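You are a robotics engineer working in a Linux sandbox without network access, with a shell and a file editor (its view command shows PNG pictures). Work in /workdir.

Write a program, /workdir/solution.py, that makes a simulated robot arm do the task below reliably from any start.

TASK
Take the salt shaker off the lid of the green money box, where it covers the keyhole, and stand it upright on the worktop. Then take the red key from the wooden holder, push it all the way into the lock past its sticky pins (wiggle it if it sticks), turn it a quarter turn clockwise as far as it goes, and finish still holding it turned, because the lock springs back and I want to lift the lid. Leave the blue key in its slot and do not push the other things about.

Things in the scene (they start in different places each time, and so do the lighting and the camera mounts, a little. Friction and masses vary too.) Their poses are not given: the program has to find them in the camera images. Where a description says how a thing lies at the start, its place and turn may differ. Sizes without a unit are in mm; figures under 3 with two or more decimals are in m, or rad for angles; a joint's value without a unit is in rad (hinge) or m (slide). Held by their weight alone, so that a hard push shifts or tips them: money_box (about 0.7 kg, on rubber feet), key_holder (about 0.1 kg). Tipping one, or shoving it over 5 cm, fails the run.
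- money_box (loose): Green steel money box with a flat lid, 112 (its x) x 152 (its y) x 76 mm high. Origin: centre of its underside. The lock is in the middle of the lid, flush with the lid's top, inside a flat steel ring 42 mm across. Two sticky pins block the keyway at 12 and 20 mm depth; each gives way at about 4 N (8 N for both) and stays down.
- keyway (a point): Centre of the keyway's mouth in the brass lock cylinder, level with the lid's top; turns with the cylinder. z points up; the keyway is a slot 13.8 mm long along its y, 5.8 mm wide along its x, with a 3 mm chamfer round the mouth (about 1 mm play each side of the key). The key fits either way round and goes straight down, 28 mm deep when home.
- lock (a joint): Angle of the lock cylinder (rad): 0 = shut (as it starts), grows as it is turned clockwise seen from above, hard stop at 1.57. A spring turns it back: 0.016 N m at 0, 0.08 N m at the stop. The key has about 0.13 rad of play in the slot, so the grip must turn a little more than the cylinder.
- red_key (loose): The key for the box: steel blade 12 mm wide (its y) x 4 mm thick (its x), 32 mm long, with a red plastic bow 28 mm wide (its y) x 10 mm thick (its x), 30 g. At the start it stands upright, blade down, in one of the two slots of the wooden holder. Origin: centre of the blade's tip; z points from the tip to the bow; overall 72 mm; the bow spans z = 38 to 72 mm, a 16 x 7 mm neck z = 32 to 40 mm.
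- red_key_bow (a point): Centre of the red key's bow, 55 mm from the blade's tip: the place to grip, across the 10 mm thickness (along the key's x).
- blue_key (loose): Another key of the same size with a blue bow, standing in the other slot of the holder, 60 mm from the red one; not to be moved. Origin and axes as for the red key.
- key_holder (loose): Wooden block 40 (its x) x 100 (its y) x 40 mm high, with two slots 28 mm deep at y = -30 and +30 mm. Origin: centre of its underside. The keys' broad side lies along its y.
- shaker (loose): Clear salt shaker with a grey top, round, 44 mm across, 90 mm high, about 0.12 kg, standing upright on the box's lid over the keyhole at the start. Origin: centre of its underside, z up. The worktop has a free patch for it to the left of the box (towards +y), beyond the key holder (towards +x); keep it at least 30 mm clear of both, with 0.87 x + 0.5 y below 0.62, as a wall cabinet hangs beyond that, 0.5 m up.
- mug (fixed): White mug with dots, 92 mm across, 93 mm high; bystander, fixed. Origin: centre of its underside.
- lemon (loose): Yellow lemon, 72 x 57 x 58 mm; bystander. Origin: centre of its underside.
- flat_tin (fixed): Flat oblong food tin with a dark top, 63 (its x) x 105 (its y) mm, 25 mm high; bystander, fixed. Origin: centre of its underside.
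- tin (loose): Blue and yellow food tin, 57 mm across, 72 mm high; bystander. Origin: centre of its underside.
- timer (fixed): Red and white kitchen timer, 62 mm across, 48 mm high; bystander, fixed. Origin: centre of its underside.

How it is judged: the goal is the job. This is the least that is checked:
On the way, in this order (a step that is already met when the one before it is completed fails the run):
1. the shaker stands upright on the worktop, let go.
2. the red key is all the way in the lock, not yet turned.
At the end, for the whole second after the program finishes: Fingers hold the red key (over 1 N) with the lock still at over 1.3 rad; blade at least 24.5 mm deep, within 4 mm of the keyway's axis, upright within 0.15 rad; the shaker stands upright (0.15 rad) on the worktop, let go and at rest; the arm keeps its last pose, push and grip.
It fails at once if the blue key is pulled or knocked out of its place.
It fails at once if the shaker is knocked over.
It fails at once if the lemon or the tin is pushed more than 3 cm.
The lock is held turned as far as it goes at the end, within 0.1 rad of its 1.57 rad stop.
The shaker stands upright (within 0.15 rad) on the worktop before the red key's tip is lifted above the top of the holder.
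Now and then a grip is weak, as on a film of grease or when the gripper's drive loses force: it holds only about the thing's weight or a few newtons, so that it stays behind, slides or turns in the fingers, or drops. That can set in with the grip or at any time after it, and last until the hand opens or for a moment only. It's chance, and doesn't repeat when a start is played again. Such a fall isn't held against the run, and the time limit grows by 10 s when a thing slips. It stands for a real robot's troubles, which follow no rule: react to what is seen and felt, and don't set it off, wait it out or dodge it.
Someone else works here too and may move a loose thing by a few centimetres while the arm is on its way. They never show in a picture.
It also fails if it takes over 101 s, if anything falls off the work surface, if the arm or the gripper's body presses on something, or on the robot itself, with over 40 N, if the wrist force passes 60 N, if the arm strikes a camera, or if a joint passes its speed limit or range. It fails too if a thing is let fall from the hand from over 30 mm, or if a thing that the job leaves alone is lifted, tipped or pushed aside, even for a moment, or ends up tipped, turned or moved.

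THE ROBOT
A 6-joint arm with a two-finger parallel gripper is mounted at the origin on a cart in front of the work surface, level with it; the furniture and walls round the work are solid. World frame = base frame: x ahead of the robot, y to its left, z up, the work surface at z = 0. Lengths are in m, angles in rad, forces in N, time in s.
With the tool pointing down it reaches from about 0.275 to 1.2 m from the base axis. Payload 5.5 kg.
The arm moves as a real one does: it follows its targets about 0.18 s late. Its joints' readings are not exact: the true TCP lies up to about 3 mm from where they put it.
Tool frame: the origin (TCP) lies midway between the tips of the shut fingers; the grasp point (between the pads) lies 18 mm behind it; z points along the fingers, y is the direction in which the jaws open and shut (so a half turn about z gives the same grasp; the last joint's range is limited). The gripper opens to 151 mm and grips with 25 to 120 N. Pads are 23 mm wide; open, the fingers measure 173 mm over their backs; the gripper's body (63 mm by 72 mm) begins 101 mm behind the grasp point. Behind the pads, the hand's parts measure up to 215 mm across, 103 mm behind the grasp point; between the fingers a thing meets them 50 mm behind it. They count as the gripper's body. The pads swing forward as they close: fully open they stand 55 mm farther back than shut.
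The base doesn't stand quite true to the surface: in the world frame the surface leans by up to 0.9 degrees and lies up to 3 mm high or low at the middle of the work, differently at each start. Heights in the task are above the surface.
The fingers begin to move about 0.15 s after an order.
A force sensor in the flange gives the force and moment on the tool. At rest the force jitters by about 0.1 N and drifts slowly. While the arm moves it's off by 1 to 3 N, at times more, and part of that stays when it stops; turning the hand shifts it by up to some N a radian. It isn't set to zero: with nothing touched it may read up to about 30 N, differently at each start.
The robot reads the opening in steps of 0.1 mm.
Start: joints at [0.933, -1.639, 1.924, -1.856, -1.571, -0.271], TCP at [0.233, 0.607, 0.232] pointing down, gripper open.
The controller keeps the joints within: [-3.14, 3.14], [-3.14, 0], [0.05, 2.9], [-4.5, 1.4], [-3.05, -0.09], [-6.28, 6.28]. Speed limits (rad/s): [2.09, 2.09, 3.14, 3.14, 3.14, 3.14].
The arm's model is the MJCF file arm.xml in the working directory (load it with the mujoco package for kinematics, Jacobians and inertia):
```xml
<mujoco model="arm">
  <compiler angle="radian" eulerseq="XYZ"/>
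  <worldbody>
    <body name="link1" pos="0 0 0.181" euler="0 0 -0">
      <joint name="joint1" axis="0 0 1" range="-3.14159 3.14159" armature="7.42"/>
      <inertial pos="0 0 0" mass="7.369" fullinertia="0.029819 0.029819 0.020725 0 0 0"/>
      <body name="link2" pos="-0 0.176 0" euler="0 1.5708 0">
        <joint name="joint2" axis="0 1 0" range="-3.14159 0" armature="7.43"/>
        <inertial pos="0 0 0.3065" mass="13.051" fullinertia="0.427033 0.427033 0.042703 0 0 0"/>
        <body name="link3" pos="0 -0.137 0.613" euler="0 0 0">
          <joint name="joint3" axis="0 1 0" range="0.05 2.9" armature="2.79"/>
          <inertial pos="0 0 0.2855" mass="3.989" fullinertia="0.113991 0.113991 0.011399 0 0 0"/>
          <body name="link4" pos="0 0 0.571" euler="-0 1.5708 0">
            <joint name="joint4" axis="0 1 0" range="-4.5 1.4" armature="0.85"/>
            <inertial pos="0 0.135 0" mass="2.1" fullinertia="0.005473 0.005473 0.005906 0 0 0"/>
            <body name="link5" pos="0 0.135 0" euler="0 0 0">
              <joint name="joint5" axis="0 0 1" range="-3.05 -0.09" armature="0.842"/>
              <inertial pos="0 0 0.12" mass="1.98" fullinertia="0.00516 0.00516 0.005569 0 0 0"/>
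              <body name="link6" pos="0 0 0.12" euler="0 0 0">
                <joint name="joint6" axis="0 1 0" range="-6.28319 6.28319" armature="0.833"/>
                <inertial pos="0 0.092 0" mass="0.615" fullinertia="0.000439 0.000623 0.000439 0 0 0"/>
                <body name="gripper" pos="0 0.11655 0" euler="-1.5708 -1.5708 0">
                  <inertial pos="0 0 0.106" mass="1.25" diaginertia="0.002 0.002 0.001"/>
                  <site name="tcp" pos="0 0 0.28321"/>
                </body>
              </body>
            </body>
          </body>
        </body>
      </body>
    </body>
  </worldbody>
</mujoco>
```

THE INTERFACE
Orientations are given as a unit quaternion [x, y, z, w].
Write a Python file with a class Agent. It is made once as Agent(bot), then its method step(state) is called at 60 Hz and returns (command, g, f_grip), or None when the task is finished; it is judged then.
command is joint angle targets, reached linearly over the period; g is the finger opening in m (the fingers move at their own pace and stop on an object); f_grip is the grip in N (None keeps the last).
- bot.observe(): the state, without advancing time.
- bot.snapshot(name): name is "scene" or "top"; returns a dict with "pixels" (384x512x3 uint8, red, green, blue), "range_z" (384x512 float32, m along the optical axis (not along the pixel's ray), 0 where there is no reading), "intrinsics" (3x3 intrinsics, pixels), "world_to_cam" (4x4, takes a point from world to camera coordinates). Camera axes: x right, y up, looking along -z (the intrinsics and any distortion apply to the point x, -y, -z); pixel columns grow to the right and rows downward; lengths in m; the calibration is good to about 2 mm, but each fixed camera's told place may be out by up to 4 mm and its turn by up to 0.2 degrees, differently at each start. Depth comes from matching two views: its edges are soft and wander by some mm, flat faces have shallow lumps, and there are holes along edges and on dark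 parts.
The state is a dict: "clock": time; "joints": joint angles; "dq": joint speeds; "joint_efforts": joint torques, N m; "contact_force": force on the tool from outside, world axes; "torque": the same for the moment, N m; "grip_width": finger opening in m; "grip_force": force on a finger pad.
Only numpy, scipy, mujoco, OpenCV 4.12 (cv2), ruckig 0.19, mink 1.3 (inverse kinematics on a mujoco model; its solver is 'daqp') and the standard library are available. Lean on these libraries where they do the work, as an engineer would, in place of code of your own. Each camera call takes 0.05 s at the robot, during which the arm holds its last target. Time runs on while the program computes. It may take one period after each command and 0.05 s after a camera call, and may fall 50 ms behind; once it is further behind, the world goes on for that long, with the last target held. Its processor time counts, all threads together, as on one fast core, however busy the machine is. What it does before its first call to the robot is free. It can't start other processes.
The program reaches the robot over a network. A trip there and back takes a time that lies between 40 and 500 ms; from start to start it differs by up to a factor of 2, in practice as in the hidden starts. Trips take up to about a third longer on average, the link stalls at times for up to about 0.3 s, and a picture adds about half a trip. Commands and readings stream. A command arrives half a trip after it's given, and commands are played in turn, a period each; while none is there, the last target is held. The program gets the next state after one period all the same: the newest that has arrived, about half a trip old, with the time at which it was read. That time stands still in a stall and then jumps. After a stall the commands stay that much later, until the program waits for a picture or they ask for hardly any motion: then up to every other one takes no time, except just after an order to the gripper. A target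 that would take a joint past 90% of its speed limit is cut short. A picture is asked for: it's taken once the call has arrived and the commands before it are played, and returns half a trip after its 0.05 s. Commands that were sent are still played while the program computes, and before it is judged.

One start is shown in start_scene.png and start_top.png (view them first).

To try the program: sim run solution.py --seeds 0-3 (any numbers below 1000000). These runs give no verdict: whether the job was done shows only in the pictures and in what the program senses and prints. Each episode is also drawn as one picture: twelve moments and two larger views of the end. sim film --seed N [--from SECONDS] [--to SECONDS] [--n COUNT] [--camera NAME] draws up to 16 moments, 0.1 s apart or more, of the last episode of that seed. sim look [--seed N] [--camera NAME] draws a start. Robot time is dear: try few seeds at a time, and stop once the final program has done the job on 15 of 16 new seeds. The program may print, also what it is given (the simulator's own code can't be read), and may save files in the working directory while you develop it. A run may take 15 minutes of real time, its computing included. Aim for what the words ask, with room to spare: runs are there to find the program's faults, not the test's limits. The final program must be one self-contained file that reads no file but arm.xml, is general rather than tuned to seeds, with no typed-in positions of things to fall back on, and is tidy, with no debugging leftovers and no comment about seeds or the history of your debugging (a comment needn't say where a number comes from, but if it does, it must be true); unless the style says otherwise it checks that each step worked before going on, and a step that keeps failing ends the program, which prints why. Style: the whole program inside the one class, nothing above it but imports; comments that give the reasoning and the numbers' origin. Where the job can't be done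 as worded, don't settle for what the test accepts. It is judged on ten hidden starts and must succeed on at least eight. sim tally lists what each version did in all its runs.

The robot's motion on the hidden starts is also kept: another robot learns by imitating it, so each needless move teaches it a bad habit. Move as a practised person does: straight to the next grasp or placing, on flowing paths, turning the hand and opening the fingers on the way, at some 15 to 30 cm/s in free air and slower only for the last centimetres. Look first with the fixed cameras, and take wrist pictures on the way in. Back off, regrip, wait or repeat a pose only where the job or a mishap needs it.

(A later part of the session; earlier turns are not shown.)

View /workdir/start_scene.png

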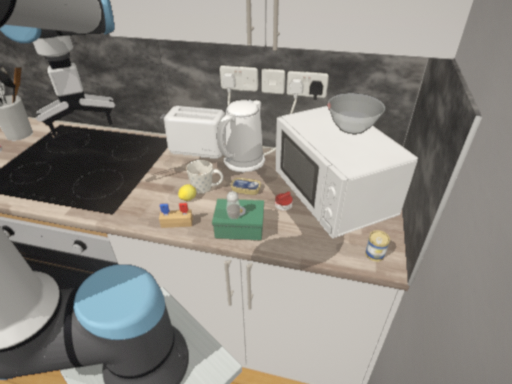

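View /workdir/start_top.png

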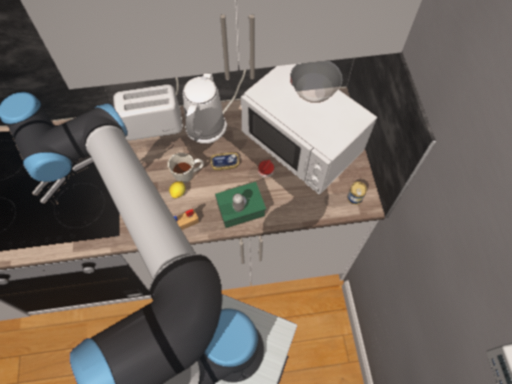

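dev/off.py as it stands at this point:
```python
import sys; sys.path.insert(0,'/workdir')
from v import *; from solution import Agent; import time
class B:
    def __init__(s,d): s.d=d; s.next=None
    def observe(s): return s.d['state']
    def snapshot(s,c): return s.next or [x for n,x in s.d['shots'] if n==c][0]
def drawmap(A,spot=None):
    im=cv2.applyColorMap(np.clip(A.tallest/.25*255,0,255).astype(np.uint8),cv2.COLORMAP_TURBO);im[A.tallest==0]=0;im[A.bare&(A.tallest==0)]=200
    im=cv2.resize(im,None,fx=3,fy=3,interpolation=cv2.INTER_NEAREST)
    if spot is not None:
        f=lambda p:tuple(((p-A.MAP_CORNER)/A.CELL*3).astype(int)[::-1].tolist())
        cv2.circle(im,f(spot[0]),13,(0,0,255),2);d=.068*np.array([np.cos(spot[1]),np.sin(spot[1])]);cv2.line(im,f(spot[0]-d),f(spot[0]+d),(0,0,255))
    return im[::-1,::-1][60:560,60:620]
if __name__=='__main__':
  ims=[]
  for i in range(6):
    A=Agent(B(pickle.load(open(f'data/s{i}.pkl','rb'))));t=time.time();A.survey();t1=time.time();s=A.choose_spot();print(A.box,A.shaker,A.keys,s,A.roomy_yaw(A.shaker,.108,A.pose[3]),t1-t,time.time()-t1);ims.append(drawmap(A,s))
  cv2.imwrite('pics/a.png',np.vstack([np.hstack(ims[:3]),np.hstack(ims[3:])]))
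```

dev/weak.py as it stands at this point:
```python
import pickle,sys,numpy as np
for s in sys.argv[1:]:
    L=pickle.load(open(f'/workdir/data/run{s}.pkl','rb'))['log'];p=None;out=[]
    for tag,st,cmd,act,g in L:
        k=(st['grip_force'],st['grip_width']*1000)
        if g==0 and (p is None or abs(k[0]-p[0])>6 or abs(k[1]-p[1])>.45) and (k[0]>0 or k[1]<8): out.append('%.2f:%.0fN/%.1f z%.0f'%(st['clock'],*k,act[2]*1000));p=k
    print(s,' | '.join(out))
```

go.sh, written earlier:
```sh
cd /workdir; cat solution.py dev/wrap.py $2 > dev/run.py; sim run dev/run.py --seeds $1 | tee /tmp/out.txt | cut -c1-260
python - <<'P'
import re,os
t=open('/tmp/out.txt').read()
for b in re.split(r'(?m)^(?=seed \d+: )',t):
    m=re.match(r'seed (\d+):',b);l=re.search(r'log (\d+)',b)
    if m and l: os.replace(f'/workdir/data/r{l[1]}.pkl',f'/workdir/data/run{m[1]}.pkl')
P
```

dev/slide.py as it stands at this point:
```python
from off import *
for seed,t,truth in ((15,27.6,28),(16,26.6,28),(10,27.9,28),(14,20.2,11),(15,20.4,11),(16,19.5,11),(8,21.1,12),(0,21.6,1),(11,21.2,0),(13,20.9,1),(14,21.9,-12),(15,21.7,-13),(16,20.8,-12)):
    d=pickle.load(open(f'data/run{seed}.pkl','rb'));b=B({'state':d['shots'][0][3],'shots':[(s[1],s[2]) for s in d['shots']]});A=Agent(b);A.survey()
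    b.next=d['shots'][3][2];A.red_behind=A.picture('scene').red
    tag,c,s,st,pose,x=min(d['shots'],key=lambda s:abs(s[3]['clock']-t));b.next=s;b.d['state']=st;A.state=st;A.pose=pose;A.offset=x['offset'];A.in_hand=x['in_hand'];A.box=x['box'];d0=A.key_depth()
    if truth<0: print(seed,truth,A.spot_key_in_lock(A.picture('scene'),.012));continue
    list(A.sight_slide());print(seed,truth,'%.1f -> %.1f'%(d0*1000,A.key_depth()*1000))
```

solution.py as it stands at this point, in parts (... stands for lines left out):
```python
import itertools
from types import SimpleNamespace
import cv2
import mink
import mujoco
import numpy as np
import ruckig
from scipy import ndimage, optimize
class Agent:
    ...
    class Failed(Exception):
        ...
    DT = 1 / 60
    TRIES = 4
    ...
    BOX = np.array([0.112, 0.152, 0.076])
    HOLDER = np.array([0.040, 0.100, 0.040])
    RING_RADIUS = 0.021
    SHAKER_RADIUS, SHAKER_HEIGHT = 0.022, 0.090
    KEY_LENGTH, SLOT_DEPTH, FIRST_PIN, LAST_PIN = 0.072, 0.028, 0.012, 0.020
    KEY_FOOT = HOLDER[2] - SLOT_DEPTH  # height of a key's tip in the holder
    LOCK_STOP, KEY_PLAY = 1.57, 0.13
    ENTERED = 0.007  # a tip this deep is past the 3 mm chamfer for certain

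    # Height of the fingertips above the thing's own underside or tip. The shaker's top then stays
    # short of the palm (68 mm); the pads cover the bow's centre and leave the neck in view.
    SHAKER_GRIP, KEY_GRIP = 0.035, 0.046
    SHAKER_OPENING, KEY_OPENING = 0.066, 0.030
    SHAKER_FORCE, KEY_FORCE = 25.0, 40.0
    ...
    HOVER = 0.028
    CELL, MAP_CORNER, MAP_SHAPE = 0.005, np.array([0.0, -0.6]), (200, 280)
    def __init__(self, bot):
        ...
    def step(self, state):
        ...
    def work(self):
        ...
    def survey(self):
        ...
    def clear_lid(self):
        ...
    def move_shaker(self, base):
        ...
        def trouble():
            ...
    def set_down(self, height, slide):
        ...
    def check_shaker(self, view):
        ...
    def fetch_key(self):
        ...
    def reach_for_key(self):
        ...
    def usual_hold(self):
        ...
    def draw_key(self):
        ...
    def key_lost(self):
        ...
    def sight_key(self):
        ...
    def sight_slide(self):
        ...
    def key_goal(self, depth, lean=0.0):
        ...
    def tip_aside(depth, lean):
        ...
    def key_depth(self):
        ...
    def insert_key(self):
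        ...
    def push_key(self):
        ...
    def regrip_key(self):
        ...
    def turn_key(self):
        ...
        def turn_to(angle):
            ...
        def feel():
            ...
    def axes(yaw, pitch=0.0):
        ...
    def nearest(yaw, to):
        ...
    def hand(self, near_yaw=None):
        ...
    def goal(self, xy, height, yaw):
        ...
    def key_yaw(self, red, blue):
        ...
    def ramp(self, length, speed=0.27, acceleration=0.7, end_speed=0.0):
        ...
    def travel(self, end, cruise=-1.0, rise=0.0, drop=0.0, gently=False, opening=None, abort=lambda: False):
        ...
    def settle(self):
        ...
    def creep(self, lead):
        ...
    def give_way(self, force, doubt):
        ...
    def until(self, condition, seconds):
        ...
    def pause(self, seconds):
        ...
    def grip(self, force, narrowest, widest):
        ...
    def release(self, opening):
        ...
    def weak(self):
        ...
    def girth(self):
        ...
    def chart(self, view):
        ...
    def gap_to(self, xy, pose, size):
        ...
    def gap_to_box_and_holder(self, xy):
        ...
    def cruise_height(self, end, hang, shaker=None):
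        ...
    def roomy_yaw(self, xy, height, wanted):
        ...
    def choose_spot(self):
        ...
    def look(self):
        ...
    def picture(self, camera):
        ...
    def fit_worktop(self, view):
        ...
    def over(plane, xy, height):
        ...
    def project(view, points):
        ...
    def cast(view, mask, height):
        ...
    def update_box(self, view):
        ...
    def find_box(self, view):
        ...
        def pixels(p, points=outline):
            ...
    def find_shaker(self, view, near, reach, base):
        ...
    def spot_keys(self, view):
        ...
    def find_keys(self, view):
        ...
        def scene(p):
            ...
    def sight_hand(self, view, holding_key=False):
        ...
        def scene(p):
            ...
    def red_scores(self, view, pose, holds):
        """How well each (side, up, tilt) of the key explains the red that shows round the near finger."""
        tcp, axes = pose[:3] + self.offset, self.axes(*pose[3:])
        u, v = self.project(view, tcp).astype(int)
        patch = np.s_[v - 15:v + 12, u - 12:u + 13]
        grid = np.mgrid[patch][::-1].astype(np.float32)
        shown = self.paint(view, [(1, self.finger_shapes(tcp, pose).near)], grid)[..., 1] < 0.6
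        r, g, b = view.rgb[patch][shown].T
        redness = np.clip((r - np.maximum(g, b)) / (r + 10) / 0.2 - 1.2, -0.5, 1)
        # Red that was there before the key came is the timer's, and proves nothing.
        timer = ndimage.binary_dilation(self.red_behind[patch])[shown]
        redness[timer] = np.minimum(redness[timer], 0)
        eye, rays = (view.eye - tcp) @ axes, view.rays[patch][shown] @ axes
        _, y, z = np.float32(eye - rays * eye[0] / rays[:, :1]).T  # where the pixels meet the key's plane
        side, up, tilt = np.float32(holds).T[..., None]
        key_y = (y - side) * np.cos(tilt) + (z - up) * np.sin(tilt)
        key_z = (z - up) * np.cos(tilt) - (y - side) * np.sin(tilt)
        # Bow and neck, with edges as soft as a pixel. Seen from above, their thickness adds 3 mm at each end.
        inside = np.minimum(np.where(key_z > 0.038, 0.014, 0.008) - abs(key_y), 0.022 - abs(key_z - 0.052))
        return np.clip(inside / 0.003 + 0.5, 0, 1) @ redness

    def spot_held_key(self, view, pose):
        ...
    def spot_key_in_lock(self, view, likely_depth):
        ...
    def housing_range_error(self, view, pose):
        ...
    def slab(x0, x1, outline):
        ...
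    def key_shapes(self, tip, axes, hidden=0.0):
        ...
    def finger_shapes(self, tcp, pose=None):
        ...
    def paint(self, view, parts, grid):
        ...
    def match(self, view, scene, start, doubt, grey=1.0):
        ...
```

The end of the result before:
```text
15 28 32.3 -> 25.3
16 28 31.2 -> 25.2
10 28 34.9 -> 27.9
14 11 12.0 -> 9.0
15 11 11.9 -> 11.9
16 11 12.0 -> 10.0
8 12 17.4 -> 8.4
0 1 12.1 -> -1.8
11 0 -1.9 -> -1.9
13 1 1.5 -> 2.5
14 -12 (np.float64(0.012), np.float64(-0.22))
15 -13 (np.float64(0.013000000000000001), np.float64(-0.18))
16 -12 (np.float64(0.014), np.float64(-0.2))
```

```bash
cd /workdir; sed -i 's/np.where(key_z > 0.038, 0.014, 0.008) - abs(key_y), 0.022 - abs(key_z - 0.052)/np.where(key_z > 0.039, 0.014, 0.008) - abs(key_y), 0.0215 - abs(key_z - 0.053)/; s/ENTERED = 0.007/ENTERED = 0.006/; s/their thickness adds 3 mm at each end/their thickness adds 1 to 2 mm at each end/' solution.py; python dev/slide.py | tr '\n' ';'; echo
cat > dev/moved.py <<'E'
from off import *
for seed in sys.argv[1:]:
    d=pickle.load(open(f'data/run{seed}.pkl','rb'));b=B({'state':d['shots'][0][3],'shots':[(s[1],s[2]) for s in d['shots']]});A=Agent(b);A.survey();out=[]
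    for k in (1,-1):
        b.next=d['shots'][k][2];v=A.picture('scene');r,g,bl=cv2.split(v.rgb)
        def blob(m,h):
            n,l,s,_=cv2.connectedComponentsWithStats(m.astype(np.uint8));return A.cast(v,l==1+s[1:,4].argmax(),h).mean(0) if n>1 else np.zeros(2)*np.nan
        near=np.linalg.norm(v.xyz[...,:2]-A.keys[1],axis=2)
        bx=A.find_box(v);out.append(np.r_[bx if bx is not None else [np.nan]*3,blob(v.blue&(v.height>.035)&(near<.08),.07),blob((g>1.5*bl)&(g>.87*r)&(v.height>.025)&(v.height<.065)&(v.xyz[...,1]>.15),.04)])
    L=d['log'];F=np.array([l[1]['contact_force'] for l in L if 'turn' in l[0]] or [[0,0,0]])
    print(seed,'box dx dy dyaw | blue | lemon',((out[1]-out[0])*1000).round(1),'turn F range',np.ptp(F,axis=0).round(1))
E
bash dev/go.sh 17-26 | grep -v drawn; python dev/weak.py `seq 17 26` | sed -E 's/[0-9.]+:[01]N[^|]*\| //g'; python dev/moved.py `seq 5 26`
```

```text
15 28 32.3 -> 28.3;16 28 31.2 -> 26.2;10 28 34.9 -> 27.9;14 11 12.0 -> 10.0;15 11 11.9 -> 12.9;16 11 12.0 -> 11.0;8 12 17.4 -> 9.4;0 1 12.1 -> -0.8;11 0 -1.9 -> -0.9;13 1 1.5 -> 3.5;14 -12 (np.float64(0.013000000000000001), np.float64(-0.22));15 -13 (np.float64(0.015), np.float64(-0.18));16 -12 (np.float64(0.015), np.float64(-0.2));
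seed 17: ran (28.27 s, 0.19 s of it while the program computed)
  peaks (forces smoothed over 0.04 s; joint_speed as a share of its limit): {'wrist_N': 23.0, 'joint_speed': 0.38}
  printed:
    3.8 off [-2.075   5.5469  2.0477] box [516.1794 102.3914 300.7632] shaker [510.8043 135.8276] red [342.2673 289.8017] inhand 0
    9.0 SET 0.1 slide 0.3
    11.4 off [-0.9874  3.3934  0.8218] box [516.1542 102.1911 297.2045] shaker [427.5 227.5] red [341.7778 289.525 ] inhand 0
    15.5 off [-1.252   4.9461  2.3709] box [515.9904 102.2285 304.2602] shaker [428.6894 225.3245] red [343.8822 294.5864] inhand [ -2.9759 -48.9649   0.    ]
    22.6 PUSH True depth 29.2 shift [ 0.711  -0.1713]
    26.5 TURN True 1.868 0.700
    Done: the key is home and held against the lock's stop.
    log 49302
seed 18: ran (26.07 s, 0.07 s of it while the program computed)
  peaks (forces smoothed over 0.04 s; joint_speed as a share of its limit): {'wrist_N': 20.35, 'joint_speed': 0.38}
  printed:
    3.1 off [-1.6258 -0.2681  2.7457] box [458.1427 225.8154 246.7837] shaker [440.7124 235.4185] red [446.3052 382.8178] inhand 0
    8.2 SET 0.3 slide 0.4
    10.6 off [-0.3122 -0.9994  2.1142] box [457.7208 225.8003 234.9585] shaker [327.5 292.5] red [446.2062 379.0758] inhand 0
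    14.2 off [-0.348   0.3794  3.1051] box [457.9299 225.9389 229.4864] shaker [331.0867 292.6548] red [450.9111 386.5671] inhand [ -1.8485 -48.7747   0.    ]
    20.8 PUSH True depth 29.0 shift [1.1906 0.4885]
    24.5 TURN True 1.836 0.380
    Done: the key is home and held against the lock's stop.
    log 55661
seed 19: ran (27.43 s, 0.26 s of it while the program computed)
  peaks (forces smoothed over 0.04 s; joint_speed as a share of its limit): {'wrist_N': 23.69, 'joint_speed': 0.38}
  printed:
    3.4 off [-7.8608  3.8767 -0.1115] box [446.4275 199.8375 511.1582] shaker [452.5359 191.4919] red [362.2171 362.5008] inhand 0
    9.0 SET 0.1 slide 0.3
    11.3 off [-7.9408  1.8923 -1.3495] box [445.0823 198.9973 510.0219] shaker [282.5 392.5] red [362.1422 361.0773] inhand 0
    15.2 off [-6.8931  2.7134 -0.4093] box [446.4797 199.9996 515.3396] shaker [281.3825 390.412 ] red [363.7138 367.7954] inhand [ -2.519  -47.6328   0.    ]
    21.7 PUSH True depth 28.4 shift [ 0.8349 -0.2468]
    25.8 TURN True 1.874 0.510
    Done: the key is home and held against the lock's stop.
    log 56710
seed 20: ran (26.07 s, 0.12 s of it while the program computed)
  peaks (forces smoothed over 0.04 s; joint_speed as a share of its limit): {'wrist_N': 22.29, 'joint_speed': 0.38}
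  printed:
    3.4 off [-4.609  -0.248   4.9114] box [470.3272 121.8773 491.4411] shaker [446.9094 136.8063] red [361.2113 321.8802] inhand 0
    8.8 SET -0.7 slide 0.4
    11.2 off [-2.2647 -2.8658  4.8682] box [470.2241 121.7455 490.9858] shaker [482.5 292.5] red [363.5403 324.1586] inhand 0
    14.9 off [-4.5522 -0.6243  4.711 ] box [469.5797 121.9552 507.2261] shaker [486.2925 292.2102] red [364.738  326.7602] inhand [ -1.4095 -45.6405   0.    ]
    20.8 PUSH True depth 27.7 shift [ 0.6238 -0.1171]
    24.4 TURN True 1.834 0.611
    Done: the key is home and held against the lock's stop.
    log 60084
seed 21: ran (28.34 s, 0.18 s of it while the program computed)
  peaks (forces smoothed over 0.04 s; joint_speed as a share of its limit): {'wrist_N': 25.67, 'joint_speed': 0.39}
  printed:
    3.5 off [-1.8939  4.1832  6.5881] box [496.9186 219.8407 259.6746] shaker [502.8385 241.622 ] red [392.2987 429.7885] inhand 0
    9.1 SET 1.1 slide 0.4
    11.9 off [-0.6407  1.8612  6.164 ] box [497.0067 219.7691 255.3356] shaker [362.5 272.5] red [391.2249 427.352 ] inhand 0
    15.9 off [-2.0385  4.2315  7.8833] box [497.0665 219.8119 253.8432] shaker [363.8099 274.6166] red [394.7629 429.0526] inhand [ -3.2647 -48.3261   0.    ]
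    22.7 PUSH True depth 27.6 shift [0.3942 0.1478]
    26.6 TURN True 1.854 0.559
    Done: the key is home and held against the lock's stop.
    log 89864
seed 22: ran (27.07 s, 0.09 s of it while the program computed)
  peaks (forces smoothed over 0.04 s; joint_speed as a share of its limit): {'wrist_N': 23.68, 'joint_speed': 0.38}
  printed:
    3.8 off [-8.3095  0.4198  3.0427] box [508.6612  43.5223 592.552 ] shaker [519.3975  27.8538] red [477.7299 239.6539] inhand 0
    9.2 SET -0.1 slide 0.0
    11.5 off [-8.1463 -1.7359  0.5264] box [508.7379  43.6751 588.9097] shaker [412.5 142.5] red [479.4028 241.5297] inhand 0
    15.1 off [-8.3889  0.6733  1.1034] box [508.9299  43.5105 590.4759] shaker [416.5581 141.0065] red [479.9143 241.2755] inhand [ -0.6778 -48.7667   0.    ]
    21.5 PUSH True depth 29.2 shift [ 0.3256 -0.1274]
    25.5 TURN True 1.864 -0.014
    Done: the key is home and held against the lock's stop.
    log 81569
seed 23: ran (34.9 s, 0.15 s of it while the program computed)
  peaks (forces smoothed over 0.04 s; joint_speed as a share of its limit): {'wrist_N': 25.07, 'joint_speed': 0.38}
  printed:
    3.8 off [-5.4702  1.2411  5.7344] box [521.2708  77.6004 267.8065] shaker [528.6291  47.7952] red [431.8748 356.6623] inhand 0
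    8.1 SET 2.7 slide 3.2
    9.8 off [-5.048   0.1787  5.3026] box [521.4762  77.6225 266.988 ] shaker [528.8119  47.7181] red [433.1593 359.1926] inhand 0
    15.0 SET -0.1 slide 0.4
    17.4 off [-4.0892 -1.1019  5.7212] box [521.4312  77.7108 269.1067] shaker [467.5 207.5] red [433.618  359.7776] inhand 0
    21.6 off [-5.3213  0.7858  5.0929] box [521.8377  77.7382 272.5055] shaker [472.7414 205.7667] red [437.0398 364.3892] inhand [ -4.174 -46.959   0.   ]
    29.1 PUSH True depth 36.7 shift [-1.0213 -0.2204]
    29.5 SLIDE depth 36.7 -> 25.2
    33.3 TURN True 1.840 1.032
    Done: the key is home and held against the lock's stop.
    log 79840
seed 24: ran (29.98 s, 0.23 s of it while the program computed)
  peaks (forces smoothed over 0.04 s; joint_speed as a share of its limit): {'wrist_N': 19.35, 'joint_speed': 0.46}
  printed:
    3.6 off [-4.1325  5.7759 -3.9674] box [452.9413 174.5056 500.0927] shaker [455.1032 178.2663] red [374.5741 403.6052] inhand 0
    9.2 SET -0.2 slide 0.4
    12.4 off [-3.3372  4.8583 -5.7586] box [453.2547 174.598  497.2811] shaker [487.5 337.5] red [375.5236 404.4913] inhand 0
    16.5 off [-3.4273  6.3718 -4.6731] box [453.3064 175.5023 517.1672] shaker [490.1296 336.9053] red [377.0705 405.0464] inhand [  0.7379 -48.5715  62.4011]
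    24.3 PUSH True depth 29.4 shift [0.7502 0.901 ]
    28.2 TURN True 1.868 0.301
    Done: the key is home and held against the lock's stop.
    log 60214
seed 25: ran (27.9 s, 0.14 s of it while the program computed)
  peaks (forces smoothed over 0.04 s; joint_speed as a share of its limit): {'wrist_N': 24.37, 'joint_speed': 0.37}
  printed:
    3.6 off [-6.376  -3.087  -0.5469] box [478.1359 164.1996 366.4452] shaker [465.9229 159.1107] red [448.6125 319.1779] inhand 0
    9.4 SET 0.2 slide 0.4
    11.9 off [-6.8762 -4.0165 -1.9865] box [478.2111 164.1607 366.2058] shaker [347.5 242.5] red [447.4234 319.6951] inhand 0
    15.7 off [-6.9254 -2.7308 -0.7067] box [477.9404 164.5394 372.8717] shaker [349.3006 242.9696] red [449.5378 321.7091] inhand [ -1.0563 -46.9831  57.0545]
    22.3 PUSH True depth 27.0 shift [ 0.9172 -0.1163]
    26.1 TURN True 1.854 0.400
    Done: the key is home and held against the lock's stop.
    log 65637
seed 26: ran (27.81 s, 0.22 s of it while the program computed)
  peaks (forces smoothed over 0.04 s; joint_speed as a share of its limit): {'wrist_N': 22.2, 'joint_speed': 0.38}
  printed:
    3.5 off [-6.7158  6.2778  0.0194] box [502.6417 154.3291 632.5668] shaker [483.861  164.5842] red [493.1064 391.8723] inhand 0
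    9.1 SET -0.6 slide 0.4
    11.4 off [-6.2909  3.927   0.0117] box [502.6486 154.6372 633.45  ] shaker [477.5 302.5] red [490.5889 390.0879] inhand 0
    15.5 off [-6.9433  5.2338 -0.4835] box [502.8795 154.7899 639.2153] shaker [479.6951 303.8877] red [496.2601 392.9407] inhand [ -2.7818 -46.7102   0.    ]
    22.2 PUSH True depth 27.9 shift [-0.2109 -0.3953]
    26.1 TURN True 1.866 0.482
    Done: the key is home and held against the lock's stop.
    log 74559
10 run
17 5.33:6N/39.8 z110 | 5.33:19N/38.7 z110 | 5.35:25N/38.0 z110 | 12.76:3N/10.4 z60 | 12.78:34N/8.3 z60 | 12.79:40N/7.9 z60
18 4.62:21N/38.7 z110 | 4.63:25N/38.1 z110 | 11.96:14N/9.2 z58 | 11.97:40N/8.0 z58
19 4.99:4N/39.8 z109 | 5.01:26N/37.9 z109 | 12.71:12N/9.2 z58 | 12.72:40N/7.9 z58
20 4.94:24N/37.4 z111 | 12.45:12N/9.3 z55 | 12.48:40N/8.0 z56
21 5.12:2N/39.8 z112 | 5.14:26N/37.7 z112 | 13.33:14N/9.2 z60 | 13.35:41N/7.8 z60
22 5.42:6N/39.8 z109 | 5.44:25N/38.1 z109 | 12.75:14N/9.2 z58 | 12.77:41N/7.6 z58
23 5.30:25N/38.0 z112 | 5.82:25N/37.4 z114 | 11.25:5N/39.8 z112 | 11.27:26N/38.0 z112 | 18.80:36N/8.3 z56 | 22.57:19N/9.1 z128 | 24.68:45N/8.4 z114
24 5.12:21N/38.7 z110 | 5.55:25N/38.1 z110 | 13.88:7N/10.5 z60 | 13.90:32N/8.3 z60 | 13.92:40N/7.9 z60
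25 5.17:7N/38.5 z113 | 5.19:25N/37.0 z113 | 13.36:31N/8.2 z61 | 13.38:41N/7.6 z61
26 5.16:3N/39.8 z107 | 5.17:26N/37.9 z107 | 12.90:4N/10.4 z54 | 12.92:34N/8.3 z54 | 12.94:40N/7.9 z54
5 box dx dy dyaw | blue | lemon [ 0.1  0.3 -2.2 -0.3 -0.6  1.3  0.1] turn F range [ 8.1  8.8 11. ]
6 box dx dy dyaw | blue | lemon [-0.  -0.1  2.3 -2.4 -3.1 -0.8 -1.3] turn F range [ 8.3  5.5 10.7]
7 box dx dy dyaw | blue | lemon [-0.  -0.4 -7.6  1.9  3.3  0.4  0.1] turn F range [ 6.4  2.6 12.5]
8 box dx dy dyaw | blue | lemon [ -5.6  -4.6 -58.8  -0.4  -0.   -1.2   1.3] turn F range [ 8.   6.1 15.9]
9 box dx dy dyaw | blue | lemon [ 0.1  0.  -1.6  0.4 -2.1 -0.7 -2.3] turn F range [ 8.3  5.  15.5]
10 box dx dy dyaw | blue | lemon [  1.2  -1.5 -14.2  -0.4  -0.1   0.1   0.6] turn F range [13.5 11.3 13.9]
11 box dx dy dyaw | blue | lemon [-2.6 -2.2  2.   0.2 -3.2  0.  -3.3] turn F range [ 8.1  5.1 14.8]
12 box dx dy dyaw | blue | lemon [ 0.2 -1.7 -3.8 -0.8 -0.9 -0.1  0.4] turn F range [ 9.7  4.7 15.3]
13 box dx dy dyaw | blue | lemon [ -1.8  -0.8 -11.6   1.    2.2  -0.4  -0.6] turn F range [10.   5.3 15.4]
14 box dx dy dyaw | blue | lemon [ 0.1  0.3 -4.8 -0.5 -1.7  1.2  3. ] turn F range [ 7.7  4.1 15.5]
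15 box dx dy dyaw | blue | lemon [ 2.7 -1.5 -9.6 -0.9 -1.5 -1.8 -1.9] turn F range [19.9 11.7 19.7]
16 box dx dy dyaw | blue | lemon [  7.7  -2.7 -15.9   0.5  -0.8   1.   -0.8] turn F range [20.6 15.2 18.6]
17 box dx dy dyaw | blue | lemon [-0.1 -0.2 -0.7 -0.7  0.7  0.  -0.4] turn F range [ 8.   5.2 14.3]
18 box dx dy dyaw | blue | lemon [ -0.3  -0.3 -23.3  -0.3  -0.6 -10.5   1.6] turn F range [ 6.1  6.7 14.9]
19 box dx dy dyaw | blue | lemon [-0.4 -0.1  8.  -1.6 -2.9 -6.  -4.1] turn F range [ 7.   4.  15.4]
20 box dx dy dyaw | blue | lemon [-0.9 -0.  13.9  0.3  0.7 -1.7  0.4] turn F range [ 5.9  8.5 14.5]
21 box dx dy dyaw | blue | lemon [-0.2 -0.1 -7.  -1.2 -3.6  2.1 -3.2] turn F range [ 7.4  4.  15.8]
22 box dx dy dyaw | blue | lemon [ 0.3 -0.2 -0.3 -0.2  0.4  0.3  0.7] turn F range [ 5.8  4.9 14.8]
23 box dx dy dyaw | blue | lemon [ 0.1  0.2 10.2  0.1  0.4  2.1  0. ] turn F range [ 5.3  8.4 12.2]
24 box dx dy dyaw | blue | lemon [ 0.4  0.4 -4.2 -1.1 -4.  -0.7 -0.8] turn F range [ 5.9  7.5 15.1]
25 box dx dy dyaw | blue | lemon [ 0.4 -0.1 -5.7 -0.1 -1.2 -1.2 -1. ] turn F range [ 7.1  5.3 13.9]
26 box dx dy dyaw | blue | lemon [ 1.   0.6  8.8 -0.5  0.1 -0.  -0.6] turn F range [ 6.   3.7 14. ]
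```

```bash
cd /workdir; python - <<'E'
import pickle,cv2,numpy as np
o=[]
for s in (18,19,24):
  d=pickle.load(open(f'/workdir/data/run{s}.pkl','rb'))
  o.append(np.hstack([cv2.resize(d['shots'][k][2]['pixels'][155:245,120:240,::-1],None,fx=5,fy=5,interpolation=cv2.INTER_CUBIC) for k in (1,2,-1)]))
cv2.imwrite('/workdir/pics/a.png',np.vstack(o))
E
```

View /workdir/pics/a.png

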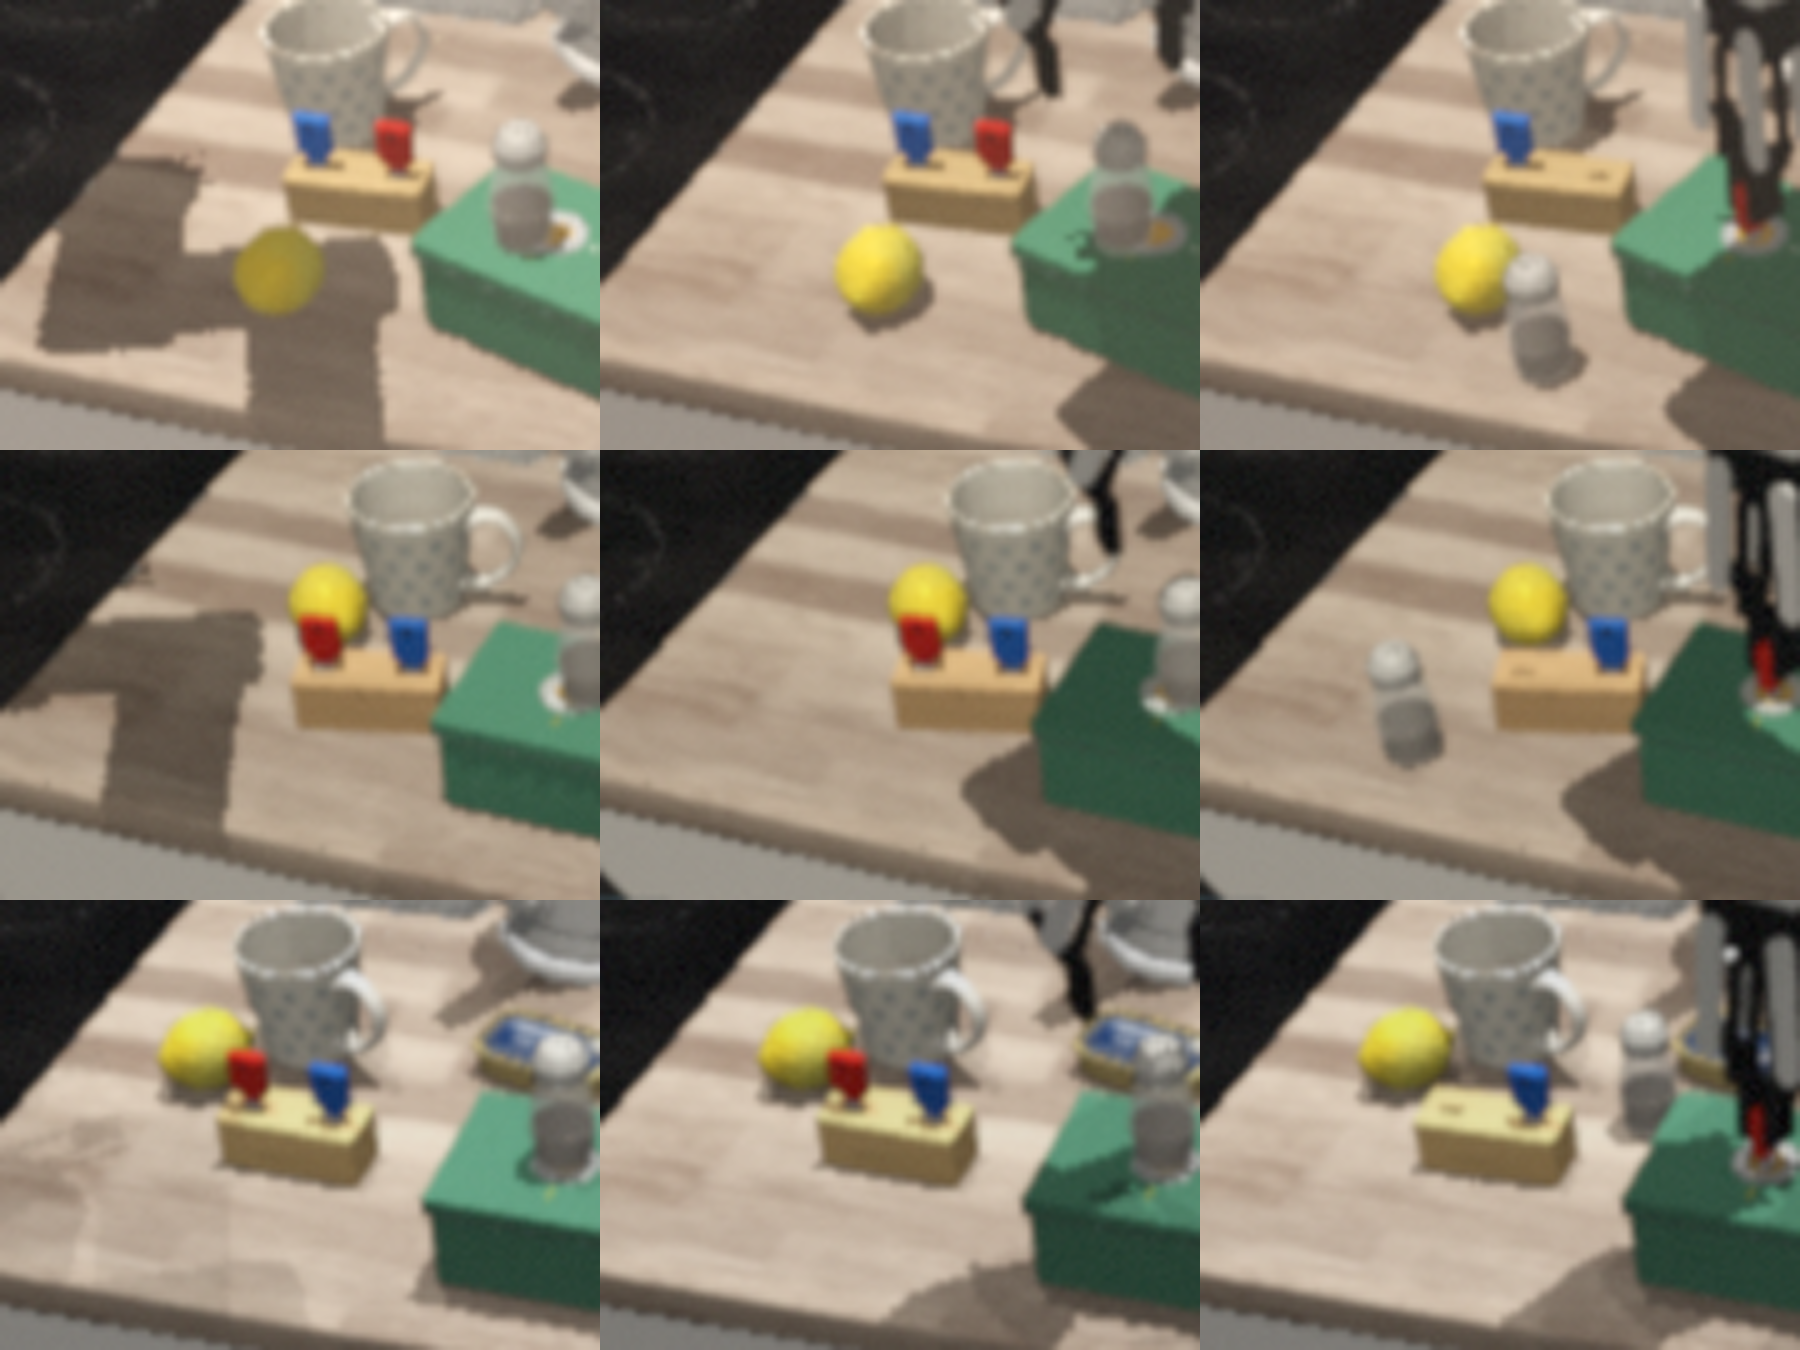

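```bash
cd /workdir; cat > dev/holder.py <<'E'
from off import *
R=[]
for seed in sys.argv[1:]:
    d=pickle.load(open(f'data/run{seed}.pkl','rb'));b=B({'state':d['shots'][0][3],'shots':[(s[1],s[2]) for s in d['shots']]});A=Agent(b);A.survey()
    keys=d['shots'][-1][5]['keys'];yaw=A.nearest(A.key_yaw(*keys),.7);ax=A.axes(yaw);out=[]
    def scene(p):
        k=A.key_shapes(A.over(A.plane,p,.012),ax);return [(1,k.neck),(1,k.bow),(2,k.top)],[k.bow]
    for k in (2,-1):
        b.next=d['shots'][k][2];out.append(A.match(A.picture('scene'),scene,keys[1],np.full(2,.01),grey=.4))
    R.append((out[1]-out[0])@ax[:2,:2]*1000);print(seed,R[-1].round(1),end='; ')
print('\nmean',np.mean(R,0),np.std(R,0))
E
python dev/holder.py `seq 14 26`
```

```text
14 [-0. -0.]; 15 [-0. -0.]; 16 [-0.1  0.1]; 17 [-0.3 -0.1]; 18 [-0.2 -0. ]; 19 [-0.2  0.1]; 20 [-0.6  0.1]; 21 [-0.2 -0. ]; 22 [-0.1 -0. ]; 23 [ 0.1 -0. ]; 24 [-0.3  0.2]; 25 [ 0. -0.]; 26 [-0.3 -0.3]; 
mean [-0.1638 -0.0067] [0.1721 0.1113]
```

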